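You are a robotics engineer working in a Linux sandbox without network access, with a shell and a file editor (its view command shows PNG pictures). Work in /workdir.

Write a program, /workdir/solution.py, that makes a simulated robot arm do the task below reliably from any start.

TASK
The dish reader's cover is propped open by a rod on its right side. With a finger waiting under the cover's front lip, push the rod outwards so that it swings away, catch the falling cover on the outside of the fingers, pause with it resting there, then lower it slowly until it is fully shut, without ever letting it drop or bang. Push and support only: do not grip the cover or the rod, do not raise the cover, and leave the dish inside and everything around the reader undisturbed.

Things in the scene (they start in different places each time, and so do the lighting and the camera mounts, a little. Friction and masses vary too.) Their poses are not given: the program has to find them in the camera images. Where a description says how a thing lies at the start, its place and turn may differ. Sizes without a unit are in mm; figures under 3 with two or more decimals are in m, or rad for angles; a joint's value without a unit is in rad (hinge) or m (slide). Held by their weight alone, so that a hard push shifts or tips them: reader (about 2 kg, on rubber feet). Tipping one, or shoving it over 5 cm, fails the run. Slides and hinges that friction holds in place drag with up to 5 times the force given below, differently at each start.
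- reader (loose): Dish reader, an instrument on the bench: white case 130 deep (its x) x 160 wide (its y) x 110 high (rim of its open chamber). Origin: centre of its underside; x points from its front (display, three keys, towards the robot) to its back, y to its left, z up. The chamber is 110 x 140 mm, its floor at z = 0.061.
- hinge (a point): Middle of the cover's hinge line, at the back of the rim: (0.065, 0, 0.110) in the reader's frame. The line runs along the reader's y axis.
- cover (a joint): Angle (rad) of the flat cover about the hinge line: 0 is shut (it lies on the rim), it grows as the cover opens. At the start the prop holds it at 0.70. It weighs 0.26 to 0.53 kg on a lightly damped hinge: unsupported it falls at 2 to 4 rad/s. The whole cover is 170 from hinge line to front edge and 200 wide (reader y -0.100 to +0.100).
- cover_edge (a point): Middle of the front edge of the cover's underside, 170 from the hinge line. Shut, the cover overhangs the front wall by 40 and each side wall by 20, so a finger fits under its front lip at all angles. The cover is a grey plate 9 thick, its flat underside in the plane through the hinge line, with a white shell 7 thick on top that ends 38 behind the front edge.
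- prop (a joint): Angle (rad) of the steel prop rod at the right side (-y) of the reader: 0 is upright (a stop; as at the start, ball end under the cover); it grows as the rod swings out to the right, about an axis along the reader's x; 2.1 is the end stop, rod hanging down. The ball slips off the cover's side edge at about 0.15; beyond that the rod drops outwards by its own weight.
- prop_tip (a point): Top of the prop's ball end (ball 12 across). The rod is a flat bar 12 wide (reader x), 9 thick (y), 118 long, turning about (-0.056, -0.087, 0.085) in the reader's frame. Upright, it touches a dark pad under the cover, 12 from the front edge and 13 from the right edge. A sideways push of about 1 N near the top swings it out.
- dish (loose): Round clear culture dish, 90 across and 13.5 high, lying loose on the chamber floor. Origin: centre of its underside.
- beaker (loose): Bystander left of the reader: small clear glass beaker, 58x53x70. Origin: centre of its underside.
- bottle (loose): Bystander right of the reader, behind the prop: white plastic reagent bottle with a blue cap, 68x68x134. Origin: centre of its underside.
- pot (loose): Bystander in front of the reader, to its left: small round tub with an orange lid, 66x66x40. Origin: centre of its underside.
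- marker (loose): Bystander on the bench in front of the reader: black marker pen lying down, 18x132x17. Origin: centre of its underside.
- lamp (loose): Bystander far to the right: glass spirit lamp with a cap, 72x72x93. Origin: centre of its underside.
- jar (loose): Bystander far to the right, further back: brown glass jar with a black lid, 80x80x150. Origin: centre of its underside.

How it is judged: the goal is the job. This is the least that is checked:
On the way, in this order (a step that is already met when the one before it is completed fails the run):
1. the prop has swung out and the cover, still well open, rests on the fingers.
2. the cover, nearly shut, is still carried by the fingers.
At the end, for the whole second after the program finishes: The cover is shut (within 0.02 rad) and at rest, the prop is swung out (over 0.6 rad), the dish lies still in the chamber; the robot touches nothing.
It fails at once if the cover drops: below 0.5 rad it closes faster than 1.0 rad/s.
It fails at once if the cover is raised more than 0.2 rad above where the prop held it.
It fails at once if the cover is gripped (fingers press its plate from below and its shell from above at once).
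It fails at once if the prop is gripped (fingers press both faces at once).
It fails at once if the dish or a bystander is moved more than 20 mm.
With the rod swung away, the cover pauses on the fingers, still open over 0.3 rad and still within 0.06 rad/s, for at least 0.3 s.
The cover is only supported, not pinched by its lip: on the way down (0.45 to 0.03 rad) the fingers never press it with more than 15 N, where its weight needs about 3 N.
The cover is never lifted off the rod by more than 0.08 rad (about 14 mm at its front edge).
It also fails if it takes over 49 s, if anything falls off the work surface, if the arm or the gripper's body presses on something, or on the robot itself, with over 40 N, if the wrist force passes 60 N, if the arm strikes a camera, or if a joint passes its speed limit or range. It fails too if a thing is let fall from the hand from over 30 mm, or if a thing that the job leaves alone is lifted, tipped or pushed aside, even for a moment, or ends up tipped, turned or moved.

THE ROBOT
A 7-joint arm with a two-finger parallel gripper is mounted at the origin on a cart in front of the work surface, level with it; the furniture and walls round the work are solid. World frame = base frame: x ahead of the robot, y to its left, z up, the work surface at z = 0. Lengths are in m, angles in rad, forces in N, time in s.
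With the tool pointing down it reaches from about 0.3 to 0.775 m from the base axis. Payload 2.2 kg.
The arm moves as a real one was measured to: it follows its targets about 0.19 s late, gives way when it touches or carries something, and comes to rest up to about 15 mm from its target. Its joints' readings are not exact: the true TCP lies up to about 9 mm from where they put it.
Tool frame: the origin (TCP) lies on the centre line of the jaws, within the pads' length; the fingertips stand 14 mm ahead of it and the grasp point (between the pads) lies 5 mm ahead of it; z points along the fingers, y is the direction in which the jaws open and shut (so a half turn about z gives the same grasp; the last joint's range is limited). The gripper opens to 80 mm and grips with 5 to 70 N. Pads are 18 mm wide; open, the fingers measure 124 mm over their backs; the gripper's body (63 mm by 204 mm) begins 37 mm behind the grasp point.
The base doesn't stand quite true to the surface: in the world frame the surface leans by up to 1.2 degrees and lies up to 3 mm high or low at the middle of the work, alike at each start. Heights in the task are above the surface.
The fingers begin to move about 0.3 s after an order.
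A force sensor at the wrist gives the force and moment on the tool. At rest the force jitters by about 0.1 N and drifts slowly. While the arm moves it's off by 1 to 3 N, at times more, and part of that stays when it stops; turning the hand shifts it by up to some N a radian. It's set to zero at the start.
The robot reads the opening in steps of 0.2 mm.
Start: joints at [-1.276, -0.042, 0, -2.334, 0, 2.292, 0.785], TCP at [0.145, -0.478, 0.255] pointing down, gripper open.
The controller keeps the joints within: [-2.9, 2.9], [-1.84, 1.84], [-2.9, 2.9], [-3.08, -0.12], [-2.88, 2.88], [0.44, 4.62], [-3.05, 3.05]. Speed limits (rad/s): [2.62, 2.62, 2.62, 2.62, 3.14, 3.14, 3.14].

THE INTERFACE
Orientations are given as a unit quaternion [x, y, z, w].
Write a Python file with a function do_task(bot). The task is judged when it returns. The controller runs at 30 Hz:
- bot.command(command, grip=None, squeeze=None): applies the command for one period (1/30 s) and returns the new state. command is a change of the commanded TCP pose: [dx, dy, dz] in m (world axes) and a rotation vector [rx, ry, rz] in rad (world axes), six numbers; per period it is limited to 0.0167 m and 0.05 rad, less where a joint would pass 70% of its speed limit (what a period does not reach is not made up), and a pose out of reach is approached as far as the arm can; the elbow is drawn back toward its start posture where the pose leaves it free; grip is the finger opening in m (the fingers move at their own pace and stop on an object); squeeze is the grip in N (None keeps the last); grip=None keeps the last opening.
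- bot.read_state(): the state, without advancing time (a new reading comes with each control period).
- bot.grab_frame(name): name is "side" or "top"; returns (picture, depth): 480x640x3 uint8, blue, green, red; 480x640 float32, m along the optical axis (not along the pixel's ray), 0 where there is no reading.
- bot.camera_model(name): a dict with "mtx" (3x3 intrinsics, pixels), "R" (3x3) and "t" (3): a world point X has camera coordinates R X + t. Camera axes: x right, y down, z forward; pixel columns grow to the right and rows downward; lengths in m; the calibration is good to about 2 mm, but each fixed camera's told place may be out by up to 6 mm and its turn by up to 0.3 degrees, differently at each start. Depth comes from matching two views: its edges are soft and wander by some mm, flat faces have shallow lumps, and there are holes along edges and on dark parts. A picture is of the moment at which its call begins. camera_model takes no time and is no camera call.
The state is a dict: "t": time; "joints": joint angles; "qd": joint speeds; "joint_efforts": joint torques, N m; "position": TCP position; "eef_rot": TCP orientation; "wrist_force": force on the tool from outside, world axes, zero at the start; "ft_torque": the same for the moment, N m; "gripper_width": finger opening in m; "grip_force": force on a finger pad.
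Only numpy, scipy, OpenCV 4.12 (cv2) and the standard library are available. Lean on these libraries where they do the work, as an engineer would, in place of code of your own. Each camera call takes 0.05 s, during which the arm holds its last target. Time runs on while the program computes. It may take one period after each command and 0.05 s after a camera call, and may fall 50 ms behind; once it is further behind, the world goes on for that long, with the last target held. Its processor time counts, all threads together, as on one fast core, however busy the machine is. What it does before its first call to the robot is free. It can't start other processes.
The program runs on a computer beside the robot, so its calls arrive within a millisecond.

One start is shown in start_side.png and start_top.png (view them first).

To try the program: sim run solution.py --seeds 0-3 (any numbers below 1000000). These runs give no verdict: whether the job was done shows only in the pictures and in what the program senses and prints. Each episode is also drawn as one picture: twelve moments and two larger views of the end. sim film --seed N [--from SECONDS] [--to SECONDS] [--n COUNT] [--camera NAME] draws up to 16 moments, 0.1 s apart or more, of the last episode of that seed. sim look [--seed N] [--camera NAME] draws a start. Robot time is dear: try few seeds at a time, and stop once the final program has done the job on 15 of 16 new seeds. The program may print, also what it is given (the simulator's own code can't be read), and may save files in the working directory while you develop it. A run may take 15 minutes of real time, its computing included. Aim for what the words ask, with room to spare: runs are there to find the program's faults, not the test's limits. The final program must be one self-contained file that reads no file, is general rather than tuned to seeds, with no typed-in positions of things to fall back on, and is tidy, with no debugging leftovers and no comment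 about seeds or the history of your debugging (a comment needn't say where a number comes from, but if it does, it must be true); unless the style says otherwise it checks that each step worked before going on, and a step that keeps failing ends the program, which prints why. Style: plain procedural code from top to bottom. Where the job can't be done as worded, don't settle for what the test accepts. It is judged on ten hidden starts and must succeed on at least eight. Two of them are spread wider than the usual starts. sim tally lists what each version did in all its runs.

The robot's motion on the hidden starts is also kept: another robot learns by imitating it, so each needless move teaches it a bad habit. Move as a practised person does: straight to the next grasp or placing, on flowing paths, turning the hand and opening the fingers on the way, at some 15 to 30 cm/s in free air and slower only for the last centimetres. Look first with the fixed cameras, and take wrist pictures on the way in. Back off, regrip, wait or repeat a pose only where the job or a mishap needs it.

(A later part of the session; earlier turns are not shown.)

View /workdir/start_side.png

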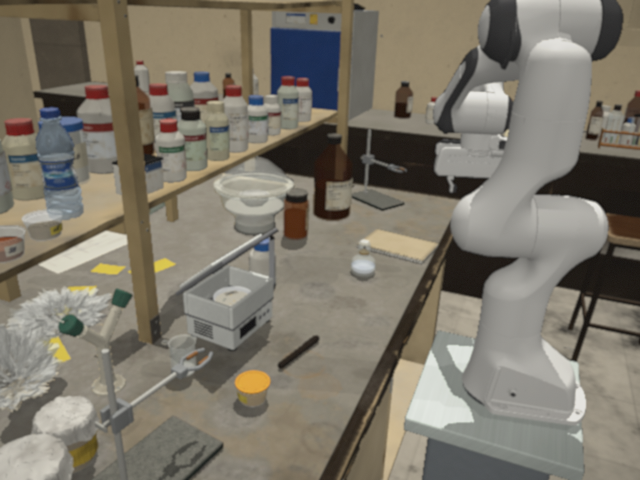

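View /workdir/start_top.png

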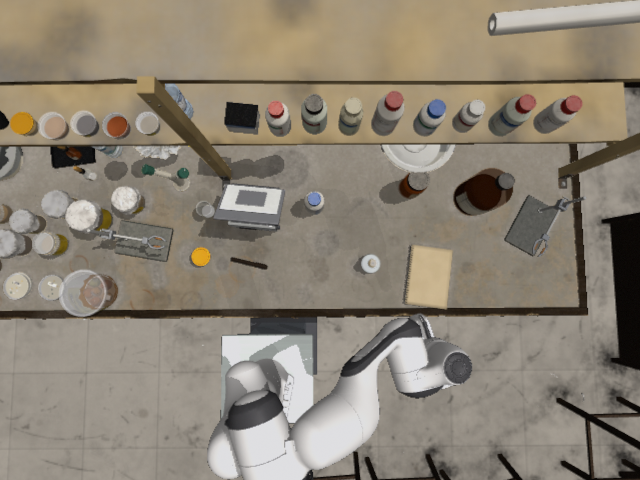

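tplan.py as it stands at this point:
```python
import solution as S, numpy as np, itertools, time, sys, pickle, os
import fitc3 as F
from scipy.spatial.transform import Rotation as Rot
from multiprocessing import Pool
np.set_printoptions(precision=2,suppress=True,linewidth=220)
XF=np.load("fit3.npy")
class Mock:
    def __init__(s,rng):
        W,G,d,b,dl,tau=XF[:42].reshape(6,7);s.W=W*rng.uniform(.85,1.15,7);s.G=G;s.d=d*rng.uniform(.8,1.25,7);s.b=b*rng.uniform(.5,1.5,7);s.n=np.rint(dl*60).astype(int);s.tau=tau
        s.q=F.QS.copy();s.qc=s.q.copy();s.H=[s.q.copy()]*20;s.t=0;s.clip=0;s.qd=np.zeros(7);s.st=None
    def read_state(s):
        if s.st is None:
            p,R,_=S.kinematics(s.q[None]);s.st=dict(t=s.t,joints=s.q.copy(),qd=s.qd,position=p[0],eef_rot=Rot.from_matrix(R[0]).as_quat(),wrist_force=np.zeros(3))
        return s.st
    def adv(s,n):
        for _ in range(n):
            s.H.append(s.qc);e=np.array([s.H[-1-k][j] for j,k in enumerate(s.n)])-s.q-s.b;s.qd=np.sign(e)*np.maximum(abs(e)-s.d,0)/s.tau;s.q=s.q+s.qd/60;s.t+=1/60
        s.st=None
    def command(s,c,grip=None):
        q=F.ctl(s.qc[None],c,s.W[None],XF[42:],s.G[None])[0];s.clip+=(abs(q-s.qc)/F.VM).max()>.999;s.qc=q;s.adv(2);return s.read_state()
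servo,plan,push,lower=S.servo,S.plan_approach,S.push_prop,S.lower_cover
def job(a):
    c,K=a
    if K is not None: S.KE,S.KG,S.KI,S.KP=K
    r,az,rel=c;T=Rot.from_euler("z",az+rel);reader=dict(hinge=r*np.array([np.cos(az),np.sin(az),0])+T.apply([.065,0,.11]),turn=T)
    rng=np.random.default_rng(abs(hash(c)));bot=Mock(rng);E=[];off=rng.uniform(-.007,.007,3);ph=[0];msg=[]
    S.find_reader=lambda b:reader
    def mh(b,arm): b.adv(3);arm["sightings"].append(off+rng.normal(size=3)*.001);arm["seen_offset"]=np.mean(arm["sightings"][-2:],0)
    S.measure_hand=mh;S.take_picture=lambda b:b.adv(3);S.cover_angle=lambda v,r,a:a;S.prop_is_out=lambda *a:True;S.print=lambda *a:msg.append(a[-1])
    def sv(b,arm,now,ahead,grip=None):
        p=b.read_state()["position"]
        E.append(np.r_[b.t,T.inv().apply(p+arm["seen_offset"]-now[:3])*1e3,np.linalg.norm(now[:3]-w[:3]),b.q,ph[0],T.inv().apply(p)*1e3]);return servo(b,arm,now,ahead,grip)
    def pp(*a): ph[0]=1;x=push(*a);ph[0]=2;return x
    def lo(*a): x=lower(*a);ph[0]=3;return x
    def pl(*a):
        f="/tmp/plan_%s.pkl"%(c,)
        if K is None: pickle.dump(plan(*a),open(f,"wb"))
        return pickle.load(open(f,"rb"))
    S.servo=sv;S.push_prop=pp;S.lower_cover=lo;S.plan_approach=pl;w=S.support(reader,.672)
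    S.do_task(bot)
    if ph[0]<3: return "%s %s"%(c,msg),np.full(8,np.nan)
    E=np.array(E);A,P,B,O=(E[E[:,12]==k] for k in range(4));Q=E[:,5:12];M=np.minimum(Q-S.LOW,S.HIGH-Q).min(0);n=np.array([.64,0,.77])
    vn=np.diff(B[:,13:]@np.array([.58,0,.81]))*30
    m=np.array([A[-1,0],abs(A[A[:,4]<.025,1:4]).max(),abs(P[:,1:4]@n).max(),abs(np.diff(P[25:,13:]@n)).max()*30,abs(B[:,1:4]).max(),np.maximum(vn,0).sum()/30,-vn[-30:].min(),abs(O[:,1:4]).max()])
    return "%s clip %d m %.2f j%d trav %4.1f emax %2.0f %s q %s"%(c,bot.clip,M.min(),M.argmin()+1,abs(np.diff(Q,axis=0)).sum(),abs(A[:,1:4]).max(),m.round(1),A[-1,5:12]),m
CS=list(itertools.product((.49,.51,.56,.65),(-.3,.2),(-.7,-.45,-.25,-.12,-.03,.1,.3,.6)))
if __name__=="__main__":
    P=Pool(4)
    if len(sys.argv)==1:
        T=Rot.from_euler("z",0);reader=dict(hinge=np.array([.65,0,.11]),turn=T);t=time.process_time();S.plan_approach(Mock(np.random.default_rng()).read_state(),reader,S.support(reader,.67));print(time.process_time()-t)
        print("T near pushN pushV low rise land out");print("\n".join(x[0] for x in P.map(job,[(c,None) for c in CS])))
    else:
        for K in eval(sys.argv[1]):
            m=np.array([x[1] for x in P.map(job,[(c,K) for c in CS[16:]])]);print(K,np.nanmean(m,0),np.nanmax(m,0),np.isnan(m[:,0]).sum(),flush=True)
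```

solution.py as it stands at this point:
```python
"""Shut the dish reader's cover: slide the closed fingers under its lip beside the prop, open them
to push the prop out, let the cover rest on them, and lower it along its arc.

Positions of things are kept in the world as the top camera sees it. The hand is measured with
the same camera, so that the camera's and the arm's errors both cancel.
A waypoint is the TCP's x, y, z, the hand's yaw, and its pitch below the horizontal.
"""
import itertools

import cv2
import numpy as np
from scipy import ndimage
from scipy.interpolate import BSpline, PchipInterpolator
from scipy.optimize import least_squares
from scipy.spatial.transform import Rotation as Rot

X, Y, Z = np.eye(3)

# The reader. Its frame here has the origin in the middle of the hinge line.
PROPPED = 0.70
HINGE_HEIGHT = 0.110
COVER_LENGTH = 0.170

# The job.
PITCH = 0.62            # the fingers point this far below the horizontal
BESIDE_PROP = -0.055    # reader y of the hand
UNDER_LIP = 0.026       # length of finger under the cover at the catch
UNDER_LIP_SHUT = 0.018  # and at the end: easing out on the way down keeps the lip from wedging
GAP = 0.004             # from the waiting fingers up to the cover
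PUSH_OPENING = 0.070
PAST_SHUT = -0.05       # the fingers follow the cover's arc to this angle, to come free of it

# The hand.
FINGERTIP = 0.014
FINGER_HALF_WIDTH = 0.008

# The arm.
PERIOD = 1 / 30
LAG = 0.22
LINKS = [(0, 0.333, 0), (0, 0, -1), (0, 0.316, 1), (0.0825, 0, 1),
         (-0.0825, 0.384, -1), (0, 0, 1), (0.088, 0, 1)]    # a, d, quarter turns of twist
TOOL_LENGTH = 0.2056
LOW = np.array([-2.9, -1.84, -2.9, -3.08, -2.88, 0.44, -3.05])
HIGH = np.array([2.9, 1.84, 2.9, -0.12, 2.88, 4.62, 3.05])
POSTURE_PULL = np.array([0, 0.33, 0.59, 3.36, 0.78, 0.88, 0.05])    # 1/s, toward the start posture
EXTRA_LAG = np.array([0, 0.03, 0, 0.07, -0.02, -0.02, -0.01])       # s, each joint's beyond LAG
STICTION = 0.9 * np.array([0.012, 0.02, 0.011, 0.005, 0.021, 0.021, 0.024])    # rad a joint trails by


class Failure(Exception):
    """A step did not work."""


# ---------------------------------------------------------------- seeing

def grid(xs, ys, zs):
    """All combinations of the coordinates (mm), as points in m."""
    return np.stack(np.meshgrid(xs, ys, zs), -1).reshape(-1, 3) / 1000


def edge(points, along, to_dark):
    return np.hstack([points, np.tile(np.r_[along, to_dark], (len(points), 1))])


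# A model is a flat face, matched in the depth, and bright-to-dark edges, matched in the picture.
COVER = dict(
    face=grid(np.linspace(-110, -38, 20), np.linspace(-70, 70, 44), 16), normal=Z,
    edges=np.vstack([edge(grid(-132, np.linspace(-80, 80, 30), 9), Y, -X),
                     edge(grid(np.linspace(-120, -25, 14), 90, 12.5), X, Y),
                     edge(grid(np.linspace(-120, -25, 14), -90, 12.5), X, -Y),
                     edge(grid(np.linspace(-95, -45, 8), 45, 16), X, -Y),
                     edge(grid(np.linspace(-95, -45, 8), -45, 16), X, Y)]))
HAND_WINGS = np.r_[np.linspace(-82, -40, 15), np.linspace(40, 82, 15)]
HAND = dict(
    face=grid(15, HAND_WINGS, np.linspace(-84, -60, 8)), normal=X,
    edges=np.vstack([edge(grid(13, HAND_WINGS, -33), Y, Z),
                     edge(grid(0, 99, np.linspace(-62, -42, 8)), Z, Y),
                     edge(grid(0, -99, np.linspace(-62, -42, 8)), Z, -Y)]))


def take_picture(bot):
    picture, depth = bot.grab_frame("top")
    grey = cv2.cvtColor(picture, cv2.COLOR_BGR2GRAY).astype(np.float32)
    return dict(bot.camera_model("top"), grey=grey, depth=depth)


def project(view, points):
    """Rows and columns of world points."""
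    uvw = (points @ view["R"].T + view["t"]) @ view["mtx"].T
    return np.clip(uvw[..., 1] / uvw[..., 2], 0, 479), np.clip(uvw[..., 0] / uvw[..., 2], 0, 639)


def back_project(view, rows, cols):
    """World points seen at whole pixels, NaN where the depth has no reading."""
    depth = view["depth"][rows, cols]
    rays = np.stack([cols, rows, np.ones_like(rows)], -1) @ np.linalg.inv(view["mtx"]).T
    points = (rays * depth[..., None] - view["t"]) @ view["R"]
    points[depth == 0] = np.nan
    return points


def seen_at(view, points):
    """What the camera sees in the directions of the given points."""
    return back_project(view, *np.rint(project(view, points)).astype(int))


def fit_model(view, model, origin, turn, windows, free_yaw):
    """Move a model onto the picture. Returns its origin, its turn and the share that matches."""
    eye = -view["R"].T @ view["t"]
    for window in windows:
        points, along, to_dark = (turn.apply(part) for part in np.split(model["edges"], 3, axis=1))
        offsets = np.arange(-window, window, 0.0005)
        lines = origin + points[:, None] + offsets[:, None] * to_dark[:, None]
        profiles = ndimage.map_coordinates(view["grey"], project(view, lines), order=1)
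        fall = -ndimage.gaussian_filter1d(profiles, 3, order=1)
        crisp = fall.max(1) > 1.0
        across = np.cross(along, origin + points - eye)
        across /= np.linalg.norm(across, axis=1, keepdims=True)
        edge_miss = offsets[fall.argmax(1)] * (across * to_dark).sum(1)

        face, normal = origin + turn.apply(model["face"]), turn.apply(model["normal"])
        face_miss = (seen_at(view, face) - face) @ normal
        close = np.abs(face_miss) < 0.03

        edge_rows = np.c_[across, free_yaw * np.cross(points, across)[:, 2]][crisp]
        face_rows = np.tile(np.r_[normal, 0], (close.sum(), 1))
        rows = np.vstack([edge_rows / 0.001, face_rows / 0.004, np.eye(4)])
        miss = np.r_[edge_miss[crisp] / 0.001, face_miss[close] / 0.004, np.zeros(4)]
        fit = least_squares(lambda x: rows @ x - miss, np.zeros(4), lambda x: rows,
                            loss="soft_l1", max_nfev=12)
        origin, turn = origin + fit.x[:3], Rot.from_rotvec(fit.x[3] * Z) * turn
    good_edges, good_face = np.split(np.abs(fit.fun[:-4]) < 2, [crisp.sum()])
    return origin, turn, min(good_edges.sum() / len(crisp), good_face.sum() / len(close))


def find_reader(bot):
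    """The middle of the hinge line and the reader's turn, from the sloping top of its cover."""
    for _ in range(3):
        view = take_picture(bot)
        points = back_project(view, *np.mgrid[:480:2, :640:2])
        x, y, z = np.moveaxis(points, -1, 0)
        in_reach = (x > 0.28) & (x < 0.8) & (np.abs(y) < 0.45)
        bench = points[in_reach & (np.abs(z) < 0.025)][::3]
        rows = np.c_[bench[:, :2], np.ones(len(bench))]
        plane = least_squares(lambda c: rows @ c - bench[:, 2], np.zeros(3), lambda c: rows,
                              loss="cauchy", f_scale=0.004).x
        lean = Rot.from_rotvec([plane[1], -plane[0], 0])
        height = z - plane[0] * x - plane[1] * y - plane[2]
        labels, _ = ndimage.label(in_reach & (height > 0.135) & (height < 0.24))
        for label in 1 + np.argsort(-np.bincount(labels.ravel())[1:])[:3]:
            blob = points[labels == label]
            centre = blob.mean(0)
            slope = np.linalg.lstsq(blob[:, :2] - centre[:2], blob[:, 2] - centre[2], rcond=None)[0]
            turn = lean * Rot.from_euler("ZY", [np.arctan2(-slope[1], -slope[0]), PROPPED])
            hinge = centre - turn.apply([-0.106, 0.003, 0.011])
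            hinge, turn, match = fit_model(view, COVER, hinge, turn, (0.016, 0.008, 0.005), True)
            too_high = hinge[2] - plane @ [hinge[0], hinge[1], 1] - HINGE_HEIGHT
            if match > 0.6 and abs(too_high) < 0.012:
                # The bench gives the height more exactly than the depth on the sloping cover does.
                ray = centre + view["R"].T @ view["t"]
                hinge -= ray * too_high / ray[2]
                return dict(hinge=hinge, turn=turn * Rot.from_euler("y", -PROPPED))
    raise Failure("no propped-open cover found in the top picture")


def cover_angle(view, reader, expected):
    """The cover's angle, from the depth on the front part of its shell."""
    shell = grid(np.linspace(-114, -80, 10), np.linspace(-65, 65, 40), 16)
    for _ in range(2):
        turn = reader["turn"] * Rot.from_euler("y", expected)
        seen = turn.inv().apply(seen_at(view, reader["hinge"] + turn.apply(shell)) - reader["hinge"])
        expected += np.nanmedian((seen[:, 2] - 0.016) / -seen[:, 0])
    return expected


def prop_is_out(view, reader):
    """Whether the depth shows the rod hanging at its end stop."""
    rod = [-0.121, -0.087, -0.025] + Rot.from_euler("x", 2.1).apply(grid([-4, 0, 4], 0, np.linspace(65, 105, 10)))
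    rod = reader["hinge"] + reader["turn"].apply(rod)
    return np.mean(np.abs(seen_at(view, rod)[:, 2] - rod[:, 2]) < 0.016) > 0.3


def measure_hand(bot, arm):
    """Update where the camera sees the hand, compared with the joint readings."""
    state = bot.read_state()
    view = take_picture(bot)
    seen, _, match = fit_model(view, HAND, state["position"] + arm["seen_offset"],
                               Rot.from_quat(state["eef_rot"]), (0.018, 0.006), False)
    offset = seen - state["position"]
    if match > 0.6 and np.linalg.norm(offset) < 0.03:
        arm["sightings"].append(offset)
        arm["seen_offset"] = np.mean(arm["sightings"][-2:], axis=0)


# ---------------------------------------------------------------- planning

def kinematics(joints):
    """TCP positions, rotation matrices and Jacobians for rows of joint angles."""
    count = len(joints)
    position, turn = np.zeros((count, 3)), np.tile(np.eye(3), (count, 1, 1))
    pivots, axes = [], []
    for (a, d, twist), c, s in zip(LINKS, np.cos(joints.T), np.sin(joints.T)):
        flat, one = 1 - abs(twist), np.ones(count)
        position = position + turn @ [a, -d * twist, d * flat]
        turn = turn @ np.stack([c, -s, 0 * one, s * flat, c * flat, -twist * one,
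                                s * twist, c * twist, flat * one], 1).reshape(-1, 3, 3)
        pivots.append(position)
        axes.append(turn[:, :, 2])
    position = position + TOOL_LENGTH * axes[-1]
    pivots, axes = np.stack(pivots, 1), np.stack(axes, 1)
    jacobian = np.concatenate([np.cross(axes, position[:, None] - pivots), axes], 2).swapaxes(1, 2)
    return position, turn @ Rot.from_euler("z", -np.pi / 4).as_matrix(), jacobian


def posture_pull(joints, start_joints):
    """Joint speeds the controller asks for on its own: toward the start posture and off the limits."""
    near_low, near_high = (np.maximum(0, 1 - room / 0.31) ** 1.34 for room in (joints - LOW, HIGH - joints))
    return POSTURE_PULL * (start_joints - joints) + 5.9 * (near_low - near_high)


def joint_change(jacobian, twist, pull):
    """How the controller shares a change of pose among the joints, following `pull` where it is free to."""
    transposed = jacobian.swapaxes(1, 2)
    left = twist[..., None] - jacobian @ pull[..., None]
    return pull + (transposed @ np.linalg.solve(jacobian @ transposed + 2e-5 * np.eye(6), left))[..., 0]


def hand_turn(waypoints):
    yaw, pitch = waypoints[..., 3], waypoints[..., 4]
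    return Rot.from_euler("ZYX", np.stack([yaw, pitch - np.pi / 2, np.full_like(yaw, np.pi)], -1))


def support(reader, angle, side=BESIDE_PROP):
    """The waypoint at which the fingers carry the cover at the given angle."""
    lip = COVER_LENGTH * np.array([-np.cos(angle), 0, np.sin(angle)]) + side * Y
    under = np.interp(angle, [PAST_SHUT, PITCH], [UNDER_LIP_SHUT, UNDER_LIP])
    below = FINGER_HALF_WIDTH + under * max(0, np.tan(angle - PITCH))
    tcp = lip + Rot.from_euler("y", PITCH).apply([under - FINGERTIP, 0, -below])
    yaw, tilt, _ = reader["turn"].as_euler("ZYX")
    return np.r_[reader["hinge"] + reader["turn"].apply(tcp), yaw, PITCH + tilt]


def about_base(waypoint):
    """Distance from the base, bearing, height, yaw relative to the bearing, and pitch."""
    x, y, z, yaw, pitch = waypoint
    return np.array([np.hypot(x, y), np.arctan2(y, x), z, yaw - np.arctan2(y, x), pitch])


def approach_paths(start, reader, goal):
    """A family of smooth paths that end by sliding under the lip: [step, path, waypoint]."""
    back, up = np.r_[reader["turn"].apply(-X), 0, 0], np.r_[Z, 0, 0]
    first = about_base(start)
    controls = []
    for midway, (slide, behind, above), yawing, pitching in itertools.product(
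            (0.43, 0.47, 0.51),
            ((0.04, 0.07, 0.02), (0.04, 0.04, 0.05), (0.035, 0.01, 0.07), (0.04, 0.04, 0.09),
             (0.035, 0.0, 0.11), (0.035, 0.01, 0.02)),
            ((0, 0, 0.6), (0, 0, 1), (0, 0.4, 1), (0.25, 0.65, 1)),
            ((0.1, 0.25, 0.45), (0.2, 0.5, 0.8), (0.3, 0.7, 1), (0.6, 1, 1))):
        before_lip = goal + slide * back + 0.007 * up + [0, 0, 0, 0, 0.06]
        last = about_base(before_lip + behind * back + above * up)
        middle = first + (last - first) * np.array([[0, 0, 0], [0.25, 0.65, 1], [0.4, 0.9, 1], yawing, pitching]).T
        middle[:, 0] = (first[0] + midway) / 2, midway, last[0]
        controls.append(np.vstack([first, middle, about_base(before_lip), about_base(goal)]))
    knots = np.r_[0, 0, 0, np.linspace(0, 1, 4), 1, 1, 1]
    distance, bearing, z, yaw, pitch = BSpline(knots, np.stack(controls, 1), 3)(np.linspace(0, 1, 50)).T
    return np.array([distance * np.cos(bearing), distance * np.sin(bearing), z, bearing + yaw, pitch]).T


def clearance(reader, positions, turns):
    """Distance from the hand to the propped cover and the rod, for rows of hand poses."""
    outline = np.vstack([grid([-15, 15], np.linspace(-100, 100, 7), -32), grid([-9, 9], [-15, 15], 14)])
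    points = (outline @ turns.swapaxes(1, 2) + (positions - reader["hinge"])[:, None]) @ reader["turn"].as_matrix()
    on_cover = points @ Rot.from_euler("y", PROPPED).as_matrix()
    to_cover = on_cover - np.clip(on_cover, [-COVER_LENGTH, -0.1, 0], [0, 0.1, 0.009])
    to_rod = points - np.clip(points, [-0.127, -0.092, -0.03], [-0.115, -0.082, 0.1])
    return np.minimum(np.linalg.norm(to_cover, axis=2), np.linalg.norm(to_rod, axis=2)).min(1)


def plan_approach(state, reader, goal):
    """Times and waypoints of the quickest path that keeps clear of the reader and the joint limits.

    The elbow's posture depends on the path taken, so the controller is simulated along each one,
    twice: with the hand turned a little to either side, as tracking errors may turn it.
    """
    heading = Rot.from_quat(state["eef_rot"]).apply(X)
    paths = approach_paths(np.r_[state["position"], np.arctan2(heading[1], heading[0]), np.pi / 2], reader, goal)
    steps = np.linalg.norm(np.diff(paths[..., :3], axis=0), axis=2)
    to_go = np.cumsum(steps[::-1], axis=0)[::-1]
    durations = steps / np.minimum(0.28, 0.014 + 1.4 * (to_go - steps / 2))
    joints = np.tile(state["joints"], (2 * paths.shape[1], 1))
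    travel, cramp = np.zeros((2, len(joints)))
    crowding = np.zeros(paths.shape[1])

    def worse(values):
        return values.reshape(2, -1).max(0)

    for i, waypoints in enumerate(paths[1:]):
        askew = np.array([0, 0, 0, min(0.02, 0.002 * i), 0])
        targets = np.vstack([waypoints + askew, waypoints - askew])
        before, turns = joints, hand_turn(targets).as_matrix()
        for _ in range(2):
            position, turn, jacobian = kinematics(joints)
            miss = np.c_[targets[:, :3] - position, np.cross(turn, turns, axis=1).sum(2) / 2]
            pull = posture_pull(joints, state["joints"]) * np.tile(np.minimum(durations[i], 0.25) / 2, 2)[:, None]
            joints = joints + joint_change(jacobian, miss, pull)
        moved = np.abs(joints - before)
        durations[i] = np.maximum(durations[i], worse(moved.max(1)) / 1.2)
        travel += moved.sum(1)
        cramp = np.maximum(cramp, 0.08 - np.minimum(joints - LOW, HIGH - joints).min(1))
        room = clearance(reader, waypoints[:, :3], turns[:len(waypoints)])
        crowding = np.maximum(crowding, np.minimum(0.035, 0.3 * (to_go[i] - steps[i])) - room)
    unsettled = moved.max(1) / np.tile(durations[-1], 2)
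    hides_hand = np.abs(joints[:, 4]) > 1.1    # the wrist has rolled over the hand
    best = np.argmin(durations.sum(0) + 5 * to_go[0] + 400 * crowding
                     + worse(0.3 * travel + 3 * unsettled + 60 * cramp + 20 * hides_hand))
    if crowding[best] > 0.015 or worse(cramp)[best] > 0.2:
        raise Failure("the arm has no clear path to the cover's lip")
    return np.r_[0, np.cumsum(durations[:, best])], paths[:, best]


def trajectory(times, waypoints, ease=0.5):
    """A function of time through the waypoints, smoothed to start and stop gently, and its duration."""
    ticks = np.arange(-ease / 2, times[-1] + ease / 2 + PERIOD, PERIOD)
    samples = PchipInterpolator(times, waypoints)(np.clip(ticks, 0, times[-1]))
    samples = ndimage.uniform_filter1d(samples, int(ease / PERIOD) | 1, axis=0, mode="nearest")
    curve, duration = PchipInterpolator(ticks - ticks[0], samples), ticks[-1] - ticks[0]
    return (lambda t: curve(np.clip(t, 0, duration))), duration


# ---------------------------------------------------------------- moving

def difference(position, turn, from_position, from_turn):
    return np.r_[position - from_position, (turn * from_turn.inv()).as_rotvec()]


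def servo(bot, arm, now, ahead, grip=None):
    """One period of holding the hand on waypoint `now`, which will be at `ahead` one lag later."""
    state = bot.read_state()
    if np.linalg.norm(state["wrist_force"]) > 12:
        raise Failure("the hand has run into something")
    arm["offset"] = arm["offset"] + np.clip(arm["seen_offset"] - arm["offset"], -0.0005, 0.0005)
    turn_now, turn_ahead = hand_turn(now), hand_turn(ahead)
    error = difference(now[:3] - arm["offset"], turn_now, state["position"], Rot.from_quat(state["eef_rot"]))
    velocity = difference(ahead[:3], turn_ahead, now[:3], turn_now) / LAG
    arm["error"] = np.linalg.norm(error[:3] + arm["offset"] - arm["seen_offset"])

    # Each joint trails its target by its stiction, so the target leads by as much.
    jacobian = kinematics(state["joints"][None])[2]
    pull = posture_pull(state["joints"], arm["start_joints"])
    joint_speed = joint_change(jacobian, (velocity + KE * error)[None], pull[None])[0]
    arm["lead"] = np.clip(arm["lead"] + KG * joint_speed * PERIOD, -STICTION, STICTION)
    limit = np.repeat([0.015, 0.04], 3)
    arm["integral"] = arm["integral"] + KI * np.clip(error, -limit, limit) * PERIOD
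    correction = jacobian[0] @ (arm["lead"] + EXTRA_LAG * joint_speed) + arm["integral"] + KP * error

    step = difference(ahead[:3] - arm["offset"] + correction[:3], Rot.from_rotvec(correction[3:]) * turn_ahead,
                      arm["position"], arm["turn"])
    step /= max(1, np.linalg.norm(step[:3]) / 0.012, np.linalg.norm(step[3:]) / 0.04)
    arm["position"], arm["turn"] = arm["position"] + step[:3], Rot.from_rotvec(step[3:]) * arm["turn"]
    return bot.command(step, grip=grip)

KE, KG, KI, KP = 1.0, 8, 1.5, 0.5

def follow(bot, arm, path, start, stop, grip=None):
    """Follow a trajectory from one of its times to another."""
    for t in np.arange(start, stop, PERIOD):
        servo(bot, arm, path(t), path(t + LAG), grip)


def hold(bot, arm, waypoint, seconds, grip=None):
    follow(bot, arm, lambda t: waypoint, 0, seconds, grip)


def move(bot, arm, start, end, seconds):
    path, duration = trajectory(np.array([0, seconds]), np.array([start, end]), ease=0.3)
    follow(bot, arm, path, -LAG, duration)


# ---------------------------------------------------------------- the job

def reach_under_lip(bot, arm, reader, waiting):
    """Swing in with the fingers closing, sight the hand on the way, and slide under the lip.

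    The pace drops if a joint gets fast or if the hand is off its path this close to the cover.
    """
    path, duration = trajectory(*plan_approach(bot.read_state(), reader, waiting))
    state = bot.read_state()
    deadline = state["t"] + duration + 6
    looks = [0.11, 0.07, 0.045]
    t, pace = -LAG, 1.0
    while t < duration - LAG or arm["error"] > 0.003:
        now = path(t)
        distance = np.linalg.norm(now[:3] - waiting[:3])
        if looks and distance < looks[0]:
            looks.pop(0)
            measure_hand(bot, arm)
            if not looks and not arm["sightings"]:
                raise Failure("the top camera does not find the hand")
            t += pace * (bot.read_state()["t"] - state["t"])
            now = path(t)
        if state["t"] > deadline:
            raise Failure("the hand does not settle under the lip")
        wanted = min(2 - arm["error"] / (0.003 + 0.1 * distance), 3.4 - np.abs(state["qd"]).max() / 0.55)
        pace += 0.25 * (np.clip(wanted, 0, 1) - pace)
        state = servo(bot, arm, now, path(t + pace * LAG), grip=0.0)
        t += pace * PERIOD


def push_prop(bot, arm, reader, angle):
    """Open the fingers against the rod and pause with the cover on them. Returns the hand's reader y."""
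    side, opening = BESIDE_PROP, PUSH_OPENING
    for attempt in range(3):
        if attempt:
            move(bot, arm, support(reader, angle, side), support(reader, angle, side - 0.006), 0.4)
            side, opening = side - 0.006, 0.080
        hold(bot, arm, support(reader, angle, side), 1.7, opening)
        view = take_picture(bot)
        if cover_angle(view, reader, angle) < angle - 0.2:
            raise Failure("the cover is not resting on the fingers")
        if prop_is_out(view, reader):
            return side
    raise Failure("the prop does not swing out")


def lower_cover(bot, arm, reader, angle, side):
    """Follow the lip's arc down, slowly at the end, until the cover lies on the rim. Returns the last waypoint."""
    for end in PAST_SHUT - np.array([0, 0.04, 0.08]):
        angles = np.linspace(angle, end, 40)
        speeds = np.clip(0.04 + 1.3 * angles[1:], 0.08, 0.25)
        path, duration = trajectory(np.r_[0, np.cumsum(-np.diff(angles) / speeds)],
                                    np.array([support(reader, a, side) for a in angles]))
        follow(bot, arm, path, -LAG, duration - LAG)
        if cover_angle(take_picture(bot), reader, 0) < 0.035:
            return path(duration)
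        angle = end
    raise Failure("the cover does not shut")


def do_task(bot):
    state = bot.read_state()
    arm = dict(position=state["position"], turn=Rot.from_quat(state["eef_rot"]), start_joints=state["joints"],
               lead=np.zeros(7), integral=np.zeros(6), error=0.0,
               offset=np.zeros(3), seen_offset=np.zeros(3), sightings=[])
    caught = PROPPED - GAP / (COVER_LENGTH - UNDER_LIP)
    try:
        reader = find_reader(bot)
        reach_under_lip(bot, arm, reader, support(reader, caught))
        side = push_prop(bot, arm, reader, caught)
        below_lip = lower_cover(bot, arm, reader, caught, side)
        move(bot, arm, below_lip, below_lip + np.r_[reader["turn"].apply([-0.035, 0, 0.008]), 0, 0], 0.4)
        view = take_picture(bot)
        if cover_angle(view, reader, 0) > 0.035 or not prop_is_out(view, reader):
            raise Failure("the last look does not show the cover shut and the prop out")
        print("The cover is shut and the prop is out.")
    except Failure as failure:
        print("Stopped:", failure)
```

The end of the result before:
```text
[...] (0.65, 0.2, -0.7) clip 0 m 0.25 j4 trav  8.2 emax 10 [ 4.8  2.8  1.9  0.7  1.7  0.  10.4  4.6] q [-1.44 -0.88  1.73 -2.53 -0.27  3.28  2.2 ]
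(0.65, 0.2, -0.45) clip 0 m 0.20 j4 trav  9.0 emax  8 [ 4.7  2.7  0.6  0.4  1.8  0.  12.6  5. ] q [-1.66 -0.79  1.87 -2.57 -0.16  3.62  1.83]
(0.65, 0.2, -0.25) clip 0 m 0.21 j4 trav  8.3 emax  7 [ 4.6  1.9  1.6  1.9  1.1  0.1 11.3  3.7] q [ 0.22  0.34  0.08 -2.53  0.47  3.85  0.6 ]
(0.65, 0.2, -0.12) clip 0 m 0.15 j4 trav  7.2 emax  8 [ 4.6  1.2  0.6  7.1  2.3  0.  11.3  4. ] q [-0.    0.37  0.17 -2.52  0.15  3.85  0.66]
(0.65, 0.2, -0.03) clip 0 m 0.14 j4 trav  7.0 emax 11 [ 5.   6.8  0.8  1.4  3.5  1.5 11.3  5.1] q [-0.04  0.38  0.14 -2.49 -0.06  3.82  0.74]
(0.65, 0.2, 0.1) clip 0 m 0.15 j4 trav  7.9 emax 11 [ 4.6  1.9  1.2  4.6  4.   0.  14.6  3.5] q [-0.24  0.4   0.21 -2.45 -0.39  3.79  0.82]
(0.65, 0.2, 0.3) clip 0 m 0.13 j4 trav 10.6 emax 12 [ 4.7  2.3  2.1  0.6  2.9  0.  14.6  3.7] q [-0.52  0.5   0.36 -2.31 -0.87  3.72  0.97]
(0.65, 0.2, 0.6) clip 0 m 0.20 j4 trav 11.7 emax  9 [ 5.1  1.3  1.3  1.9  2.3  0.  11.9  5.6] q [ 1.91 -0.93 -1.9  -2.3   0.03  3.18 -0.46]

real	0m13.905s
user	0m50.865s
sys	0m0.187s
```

```bash
cd /workdir; python3 - <<'E'
s=open("solution.py").read()
def between(a,b,new):
    global s
    i=s.index(a);j=s.index(b,i) if b else len(s);s=s[:i]+new+s[j:]
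between("    back, up = np.r_","        middle = first",'''    back, up, dip = np.r_[reader["turn"].apply(-X), 0, 0], np.eye(5)[2], np.eye(5)[4]
    usual = goal + 0.04 * back + 0.007 * up + 0.06 * dip
    steep = goal + 0.035 * back + 0.3 * dip    # leaves the elbow room when the reader is close
    endings = [(usual + behind * back + above * up, usual)
               for behind, above in ((0.07, 0.02), (0.04, 0.05), (0.01, 0.07), (0.04, 0.09), (0, 0.11))]
    endings += [(steep + behind * back + above * up + 0.25 * dip, steep)
                for behind, above in ((0.02, 0.02), (0.02, 0.06), (0.01, 0.11))]
    first = about_base(start)
    controls = []
    for midway, (last, before_lip), yawing, pitching in itertools.product(
            (0.43, 0.47, 0.51), endings,
            ((0, 0, 0.6), (0, 0, 1), (0, 0.4, 1), (0.25, 0.65, 1)),
            ((0.1, 0.25, 0.5), (0.2, 0.5, 0.8), (0.3, 0.7, 1), (0.6, 1, 1))):
        last = about_base(last)
''')
s=s.replace("[-0.035, 0, 0.008]","[-0.03, 0, 0.008]")
between("def hold(","def move(","")
s=s.replace('''        hold(bot, arm, support(reader, angle, side), 1.7, opening)
''','''        waypoint = support(reader, angle, side)
        follow(bot, arm, lambda t: waypoint, 0, 0.5, opening)
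        for _ in np.arange(0, 1.2, PERIOD):
            bot.command(np.zeros(6))
''')
s=s.replace('''        path, duration = trajectory(np.r_[0, np.cumsum(-np.diff(angles) / speeds)],
                                    np.array([support(reader, a, side) for a in angles]))
''','''        waypoints = np.array([support(reader, a, side) for a in angles])
        sag = bot.read_state()["position"] + arm["offset"] - waypoints[0, :3]
        waypoints[:, :3] += np.outer(np.linspace(1, 0, len(angles)), sag)
        path, duration = trajectory(np.r_[0, np.cumsum(-np.diff(angles) / speeds)], waypoints)
''')
open("solution.py","w").write(s)
t=open("tplan.py").read()
t=t.replace("abs(np.diff(P[25:,13:]@n)).max()*30","abs(T.inv().apply(pe[0]+off-w[:3])@n)*1e3").replace("x=push(*a);","x=push(*a);pe.append(bot.read_state()['position']);").replace("msg=[]","msg=[];pe=[]")
open("tplan.py","w").write(t)
E
OMP_NUM_THREADS=1 python3 tplan.py | head -36;  OMP_NUM_THREADS=1 python3 tplan.py "[(1,8,1.5,.5),(1,15,1.5,.5),(1,30,1.5,.5),(.3,15,1.5,.5),(2,8,1.5,.5),(1,8,.7,.5),(1,8,2.5,.5),(1,8,1.5,1.),(1,8,1.5,0.2),(.5,12,1.5,1.)]"
```

```text
0.280086576
T near pushN pushV low rise land out
(0.49, -0.3, -0.7) clip 1 m 0.07 j4 trav  9.9 emax  8 [ 4.   3.7  0.6  0.9  2.8  1.1 11.3  3.9] q [-1.42 -0.93  1.49 -3.   -0.28  3.35  2.3 ]
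(0.49, -0.3, -0.45) clip 1 m 0.00 j4 trav 11.5 emax 12 [ 7.1  6.7  1.7  4.1  7.8  4.6 12.7 24.3] q [-1.73 -0.49  1.72 -3.06  0.36  3.82  1.35]
(0.49, -0.3, -0.25) clip 3 m 0.01 j4 trav  9.6 emax  7 [ 3.8  3.2  1.9  0.1  1.7  0.2 11.3  2.6] q [-0.56  0.16  0.35 -3.    0.38  4.12  0.73]
(0.49, -0.3, -0.12) clip 3 m 0.02 j4 trav  9.2 emax  8 [ 3.9  5.2  1.5  0.1  2.6  0.1 11.8 14.7] q [-0.12  0.15 -0.27 -3.    0.    4.09  0.83]
(0.49, -0.3, -0.03) clip 2 m 0.00 j4 trav 11.8 emax  7 [ 4.3  5.8  2.3  2.2  3.8  4.3 11.6  8.4] q [ 0.02  0.14 -0.56 -3.02 -0.25  4.09  0.87]
(0.49, -0.3, 0.1) clip 2 m 0.05 j4 trav 12.0 emax  6 [ 4.2  3.3  1.8  2.   3.4  2.7 15.1  4.2] q [ 1.15 -0.68 -1.69 -2.96  0.19  3.94 -0.08]
(0.49, -0.3, 0.3) clip 2 m 0.08 j4 trav 11.6 emax  7 [ 3.8  2.6  0.4  1.2  2.3  0.  17.3  4.4] q [ 1.01 -0.94 -1.58 -2.91  0.38  3.73 -0.58]
(0.49, -0.3, 0.6) clip 0 m 0.16 j4 trav 10.2 emax  9 [ 3.9  1.   0.9  0.4  2.1  0.2 10.6  3.5] q [ 0.91 -0.92 -1.62 -2.78  0.31  3.28 -0.77]
(0.49, 0.2, -0.7) clip 2 m 0.04 j4 trav 10.3 emax  6 [4.7 2.5 0.7 0.5 3.1 0.7 9.6 3.7] q [-0.92 -0.91  1.53 -3.03 -0.07  3.36  2.14]
(0.49, 0.2, -0.45) clip 2 m 0.00 j4 trav 11.2 emax  9 [ 4.8  5.1  1.9  0.9  1.9  0.1 11.9  4.2] q [-1.31 -0.52  1.75 -3.03  0.29  3.82  1.4 ]
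(0.49, 0.2, -0.25) clip 3 m 0.00 j4 trav 10.1 emax  8 [ 4.6  5.1  1.6  1.4  1.8  0.  11.5  2.7] q [ 0.06  0.14  0.2  -3.02  0.33  4.11  0.76]
(0.49, 0.2, -0.12) clip 3 m 0.00 j4 trav 10.8 emax  7 [ 4.8  3.2  2.1  0.6  2.1  0.  11.8 15.9] q [ 0.46  0.1  -0.35 -3.03  0.01  4.07  0.83]
(0.49, 0.2, -0.03) clip 2 m 0.02 j4 trav 14.3 emax  8 [ 5.   6.9  1.3  1.   2.5  1.  11.2  3. ] q [ 0.74  0.19 -0.76 -2.98 -0.27  4.1   0.95]
(0.49, 0.2, 0.1) clip 3 m 0.05 j4 trav 13.0 emax  7 [ 4.8  3.8  2.7  0.9  2.3  0.6 13.7  5.3] q [ 1.7  -0.69 -1.73 -2.98  0.18  3.99 -0.09]
(0.49, 0.2, 0.3) clip 2 m 0.06 j4 trav 12.1 emax 11 [ 4.6  4.1  0.9  2.1  2.9  1.5 17.2  4.1] q [ 1.49 -0.91 -1.58 -2.94  0.34  3.73 -0.54]
(0.49, 0.2, 0.6) clip 0 m 0.11 j4 trav 10.9 emax  5 [ 4.6  1.7  1.   0.5  2.3  1.4 10.7  3.2] q [ 1.35 -0.9  -1.58 -2.8   0.19  3.23 -0.67]
(0.51, -0.3, -0.7) clip 1 m 0.08 j4 trav  9.2 emax  9 [ 4.   2.9  0.7  1.9  2.3  1.1 11.4  3. ] q [-1.48 -0.92  1.51 -2.94 -0.26  3.33  2.26]
(0.51, -0.3, -0.45) clip 1 m 0.04 j4 trav 10.2 emax  9 [4.  5.4 1.8 2.5 2.2 1.6 9.4 4.3] q [-1.82 -0.68  1.73 -2.98  0.06  3.79  1.66]
(0.51, -0.3, -0.25) clip 3 m 0.04 j4 trav 10.0 emax  7 [ 3.8  6.8  1.6  1.9  2.3  0.9 11.2  3.6] q [-0.68  0.15  0.49 -2.96  0.42  4.07  0.68]
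(0.51, -0.3, -0.12) clip 2 m 0.05 j6 trav  8.0 emax  9 [ 3.9  5.4  1.4  0.3  1.4  0.  11.8  2.4] q [-0.22  0.15 -0.16 -2.95  0.03  4.04  0.81]
(0.51, -0.3, -0.03) clip 2 m 0.08 j4 trav 11.8 emax  7 [ 4.   6.   1.   3.2  4.5  3.3 11.   3.3] q [ 0.06  0.22 -0.59 -2.91 -0.29  4.07  0.94]
(0.51, -0.3, 0.1) clip 2 m 0.09 j4 trav 11.5 emax  7 [ 4.1  4.1  2.2  0.7  3.2  0.3 14.   3.1] q [ 1.2  -0.62 -1.72 -2.92  0.15  3.91 -0.02]
(0.51, -0.3, 0.3) clip 1 m 0.10 j4 trav 10.8 emax  8 [ 3.9  3.2  0.5  0.2  1.8  0.  10.6  5.6] q [ 1.04 -0.82 -1.64 -2.87  0.2   3.68 -0.37]
(0.51, -0.3, 0.6) clip 0 m 0.20 j4 trav 10.2 emax  7 [4.  2.  2.1 0.7 2.1 0.2 9.9 3. ] q [ 0.94 -0.91 -1.63 -2.74  0.26  3.25 -0.71]
(0.51, 0.2, -0.7) clip 1 m 0.11 j4 trav  9.7 emax 13 [ 4.7  2.8  0.7  0.4  1.8  0.1 15.   3.6] q [-1.02 -0.91  1.56 -2.93 -0.16  3.35  2.19]
(0.51, 0.2, -0.45) clip 2 m 0.01 j4 trav 10.6 emax  6 [ 4.7  5.2  2.1  1.   2.   0.9 11.6  4.8] q [-1.25 -0.59  1.7  -3.    0.22  3.75  1.5 ]
(0.51, 0.2, -0.25) clip 3 m 0.06 j4 trav  9.1 emax  6 [ 4.6  5.1  1.5  0.1  1.7  0.  11.3  3. ] q [-0.03  0.13  0.3  -2.96  0.36  4.05  0.71]
(0.51, 0.2, -0.12) clip 2 m 0.03 j6 trav 10.1 emax  9 [ 4.8  5.9  1.2  1.4  3.5  0.3 11.8  3.3] q [ 0.37  0.19 -0.25 -2.95  0.01  4.07  0.84]
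(0.51, 0.2, -0.03) clip 1 m 0.06 j4 trav 14.8 emax 11 [ 5.2 10.9  1.7  0.1  1.4  0.1 11.4  2.8] q [ 0.71  0.25 -0.76 -2.93 -0.33  4.1   1.  ]
(0.51, 0.2, 0.1) clip 0 m 0.10 j4 trav  9.6 emax  9 [ 4.8  4.1  1.3  0.2  1.4  0.3 11.4  3.2] q [-0.04  0.22 -0.12 -2.86 -0.5   4.05  0.85]
(0.51, 0.2, 0.3) clip 0 m 0.09 j4 trav 10.9 emax 12 [ 4.5  2.9  0.5  1.2  1.2  0.8 11.2  3.7] q [-0.32  0.28 -0.01 -2.71 -0.93  4.    0.94]
(0.51, 0.2, 0.6) clip 0 m 0.17 j4 trav 11.0 emax 10 [ 4.7  2.4  1.4  0.   2.5  0.1 14.4  4.3] q [ 1.5  -0.91 -1.63 -2.71  0.34  3.27 -0.78]
(0.56, -0.3, -0.7) clip 0 m 0.17 j4 trav  8.3 emax 10 [ 4.   3.1  1.   2.1  2.2  0.  10.8  4.7] q [-1.68 -0.9   1.59 -2.78 -0.29  3.33  2.26]
(0.56, -0.3, -0.45) clip 2 m 0.10 j4 trav  9.0 emax  9 [ 3.8  2.6  1.   0.5  3.9  0.4 10.3  5.6] q [-1.97 -0.73  1.76 -2.84 -0.06  3.74  1.74]
(1, 8, 1.5, 0.5) [ 4.34  3.11  1.18  1.27  2.29  0.53 11.83  3.81] [ 5.22 10.95  3.09  5.28  5.13  3.34 20.02  7.2 ] 0
(1, 15, 1.5, 0.5) [ 4.34  3.06  1.17  1.28  2.18  0.65 11.7   3.9 ] [ 5.18 10.65  2.81  5.33  5.39  3.04 24.07  7.77] 0
(1, 30, 1.5, 0.5) [ 4.33  3.06  1.19  1.4   2.21  0.77 11.81  3.97] [ 5.18 10.93  2.56  5.39  6.07  3.29 24.65  7.92] 0
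(0.3, 15, 1.5, 0.5) [ 4.34  3.02  1.21  1.26  2.14  0.55 11.68  3.93] [ 5.18  9.55  2.93  5.32  5.37  2.44 22.59  8.89] 0
(2, 8, 1.5, 0.5) [ 4.34  3.17  1.11  1.35  2.38  0.76 11.88  3.8 ] [ 5.22 11.17  3.02  5.29  5.23  3.33 25.04  6.97] 0
(1, 8, 0.7, 0.5) [ 4.37  3.3   1.2   1.28  2.38  0.9  11.8   3.68] [ 5.22  9.66  3.79  4.02  5.15  3.34 19.75  6.38] 0
(1, 8, 2.5, 0.5) [ 4.35  2.99  1.03  1.25  2.19  0.49 12.08  4.01] [ 5.25 10.24  2.63  4.86  5.01  3.35 20.32  7.74] 0
(1, 8, 1.5, 1.0) [ 4.37  3.77  1.36  1.43  2.39  0.88 12.08  3.79] [ 5.32  8.68  2.9   4.15  5.8   4.74 19.71  6.96] 0
(1, 8, 1.5, 0.2) [ 4.36  3.45  1.33  1.32  2.27  0.44 11.86  3.97] [ 5.25 10.91  3.25  5.47  5.57  2.91 20.18  7.56] 0
(0.5, 12, 1.5, 1.0) [ 4.36  3.57  1.29  1.34  2.23  0.81 11.79  3.9 ] [ 5.28  7.27  2.8   4.53  4.79  3.79 17.75  8.03] 0
Exception ignored on flushing sys.stdout:
BrokenPipeError: [Errno 32] Broken pipe
```

```bash
cd /workdir; python3 - <<'E'
s=open("solution.py").read()
s=s.replace("\nKE, KG, KI, KP = 1.0, 8, 1.5, 0.5\n","\n").replace("KE * error","0.5 * error").replace("KG * joint","12 * joint").replace("KI * np","1.5 * np").replace("KP * error","0.6 * error")
open("solution.py","w").write(s)
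E
cat > mkdev.sh <<'E'
cat solution.py > dev.py; cat >> dev.py <<'P'

import pickle
_servo, _do, _find, _push, _low = servo, do_task, find_reader, push_prop, lower_cover
D = dict(log=[], cmd=[], shots=[], marks=[])
def servo(bot, arm, now, ahead, *a, **k):
    D["sight"] = arm["sightings"]
    D["log"].append(dict(bot.read_state(), now=now, off=arm["offset"], lead=arm["lead"], I=arm["integral"]))
    return _servo(bot, arm, now, ahead, *a, **k)
def find_reader(bot):
    r = _find(bot); D["reader"] = (r["hinge"], r["turn"].as_quat()); return r
def push_prop(bot, *a):
    D["marks"].append(bot.read_state()["t"]); return _push(bot, *a)
def lower_cover(bot, *a):
    D["marks"].append(bot.read_state()["t"]); r = _low(bot, *a); D["marks"].append(bot.read_state()["t"]); return r
class Spy:
    def __init__(s, b): s.b = b; s.read_state = b.read_state; s.camera_model = b.camera_model
    def command(s, c, **k):
        st = s.b.command(c, **k); D["cmd"].append(dict(st, c=c)); return st
    def grab_frame(s, n):
        st = s.b.read_state(); f = s.b.grab_frame(n); D["shots"].append((n, st, f)); return f
def do_task(bot):
    D["m"] = {n: bot.camera_model(n) for n in ("top", "side")}
    try: _do(Spy(bot))
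    finally:
        h, q = D["reader"]; name = "s_%d_%d" % (h[0]*1e3, h[1]*1e3); print(name, "yaw %.2f" % Rot.from_quat(q).as_euler("ZYX")[0])
        pickle.dump(D, open("/workdir/data/%s.pkl" % name, "wb"))
P
E
cat > summ.py <<'E'
import pickle,sys,solution as S,cv2,numpy as np,glob,os
from scipy.spatial.transform import Rotation as Rot
from scipy import ndimage
np.set_printoptions(precision=1,suppress=True,linewidth=200)
F=sorted(glob.glob("data/s_*"),key=os.path.getmtime)[-int(sys.argv[1]):];rows=[]
for f in F:
    D=pickle.load(open(f,"rb"));h,q=D["reader"];T=Rot.from_quat(q);rd=dict(hinge=h,turn=T);o=h-T.apply([.065,0,.11])
    mk=lambda f:dict(D["m"]["top"],grey=cv2.cvtColor(f[0],cv2.COLOR_BGR2GRAY).astype(np.float32),depth=f[1])
    print(f[5:-4],"r %.2f az %.2f rel %.2f"%(np.hypot(*o[:2]),np.arctan2(o[1],o[0]),T.as_euler("ZYX")[0]-np.arctan2(o[1],o[0])),np.array(D["marks"]),"sight",(np.array(D["sight"])*1e3).round(1).tolist())
    if len(D["marks"])<3: continue
    m=D["marks"];C=D["cmd"];t=np.array([s["t"] for s in C]);Fw=ndimage.uniform_filter1d(T.inv().apply([s["wrist_force"] for s in C]),5,axis=0);off=D["log"][-1]["off"]
    P=T.inv().apply(np.array([s["position"] for s in C])+off-h)*1e3;Q=np.array([s["joints"] for s in C]);w=np.array([s["gripper_width"] for s in C])*1e3
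    sh=[s for s in D["shots"] if m[0]<s[1]["t"]<m[1]]
    a0=np.mean([S.cover_angle(mk(s[2]),rd,.7) for s in D["shots"][:3]]);a1=S.cover_angle(mk(sh[-1][2]),rd,.67);a2=S.cover_angle(mk(D["shots"][-1][2]),rd,0)
    e,tt,_=S.fit_model(mk(D["shots"][-1][2]),S.COVER,h,T,(.01,.005),True)
    W=T.inv().apply(S.support(rd,.672)[:3]-h)*1e3;i1=np.searchsorted(t,m[1])-1;i0=np.searchsorted(t,m[0]);i2=np.searchsorted(t,m[2])
    L=[l for l in D["log"] if l["t"]<m[0] and np.linalg.norm(l["now"][:3]-S.support(rd,.672)[:3])<.03];en=max(np.linalg.norm(l["position"]+l["off"]-l["now"][:3]) for l in L)*1e3
    n=np.array([.58,0,.81]);v=np.gradient(P@n,t)
    rel=[k for k in range(i1+40,len(t)-3) if Fw[k,2]>Fw[i0:i0+8,2].mean()-.5*(Fw[i0:i0+8,2].mean()-Fw[i2-55:i2-40,2].mean())]
    jump=Fw[i2-45+4:i2+8,2]-Fw[i2-45:i2+4,2];k=i2-45+2+jump.argmax()
    print("    drop %.3f (a0 %.3f) shut %.3f tries %d nearerr %.1f"%(a0-a1,a0,a2,len(sh),en),"pause err",P[i1]-W,"pause v %.1f"%abs(v[i1-12:i1-1]).max(),"load",Fw[i1-3]-Fw[i0+5],"rise %.1f vmax %.0f"%(np.maximum(np.diff(P[i1:i2]@n),0).sum(),-v[i1:i2].min()),"land z %.1f (end %.1f) v %.0f"%(P[k,2],P[i2,2],-v[k]),"Fmax",np.linalg.norm(Fw[i0:],axis=1).max().round(1),"moved",T.inv().apply(e-h)*1e3,"%.3f"%(tt*T.inv()).as_rotvec()[2],"lim %.2f"%np.minimum(Q-S.LOW,S.HIGH-Q).min())
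E
sh mkdev.sh; sim run dev.py --seeds 13-16; python3 summ.py 4
```

```text
seed 13: ran (13.45 s, 0.27 s of it while the program computed)
  peaks (forces smoothed over 0.04 s; joint_speed as a share of its limit): {'wrist_N': 2.63, 'joint_speed': 0.42}
  printed:
    The cover is shut and the prop is out.
    s_690_19 yaw 0.19
seed 14: ran (13.48 s, 0.27 s of it while the program computed)
  peaks (forces smoothed over 0.04 s; joint_speed as a share of its limit): {'wrist_N': 2.59, 'joint_speed': 0.47}
  printed:
    The cover is shut and the prop is out.
    s_610_38 yaw 0.47
seed 15: ran (13.07 s, 0.25 s of it while the program computed)
  peaks (forces smoothed over 0.04 s; joint_speed as a share of its limit): {'wrist_N': 1.91, 'joint_speed': 0.37}
  printed:
    The cover is shut and the prop is out.
    s_617_-136 yaw -0.78
seed 16: ran (13.57 s, 0.26 s of it while the program computed)
  peaks (forces smoothed over 0.04 s; joint_speed as a share of its limit): {'wrist_N': 4.3, 'joint_speed': 0.39}
  printed:
    The cover is shut and the prop is out.
    s_569_39 yaw 0.03
seed 13 drawn, picture: /workdir/pics/film_30_13.png
seed 14 drawn, picture: /workdir/pics/film_30_14.png
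seed 15 drawn, picture: /workdir/pics/film_30_15.png
seed 16 drawn, picture: /workdir/pics/film_30_16.png
4 run
s_610_38 r 0.55 az 0.02 rel 0.46 [ 4.8  6.6 11.2] sight [[-4.2, 8.5, 4.3], [-4.3, 8.7, 0.4], [-4.2, 8.9, -1.5]]
    drop 0.048 (a0 0.693) shut 0.009 tries 1 nearerr 3.9 pause err [-2.1 -4.3 -2.7] pause v 2.6 load [-1.3  0.5 -0.1] rise 0.1 vmax 60 land z -9.1 (end -17.0) v 5 Fmax 2.2 moved [-0.5 -0.   0.8] -0.002 lim 0.14
s_690_19 r 0.63 az 0.01 rel 0.17 [ 4.8  6.5 11.1] sight [[2.1, 2.2, 1.4], [2.2, 2.8, -1.5], [2.7, 2.5, -2.7]]
    drop 0.058 (a0 0.689) shut 0.016 tries 1 nearerr 6.6 pause err [-1.3 -3.3 -3.9] pause v 2.7 load [-0.6 -0.5 -1.1] rise 3.9 vmax 53 land z -8.9 (end -17.2) v 5 Fmax 2.6 moved [-0.4  0.1  0.4] -0.003 lim 0.11
s_569_39 r 0.51 az 0.08 rel -0.05 [ 4.9  6.7 11.3] sight [[-3.9, -1.5, -5.0], [-4.3, -1.2, -3.2], [-3.0, -1.2, -9.8]]
    drop 0.024 (a0 0.697) shut 0.014 tries 1 nearerr 5.0 pause err [-0.6 -1.5  0.1] pause v 0.0 load [-0.5  1.3  0. ] rise 1.7 vmax 58 land z -12.5 (end -15.2) v 8 Fmax 3.5 moved [-0.4  0.6  1.2] -0.002 lim 0.03
s_617_-136 r 0.58 az -0.16 rel -0.62 [ 4.4  6.2 10.8] sight [[-1.9, -1.5, -7.2], [-1.4, 0.4, -4.4], [-0.8, 1.9, -3.5]]
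    drop 0.007 (a0 0.678) shut -0.000 tries 1 nearerr 3.2 pause err [1.7 0.5 0.9] pause v 0.8 load [-0.8 -0.2 -0.3] rise 0.1 vmax 54 land z -12.9 (end -16.8) v 5 Fmax 2.0 moved [-0.5  0.8  0.8] 0.003 lim 0.19
```

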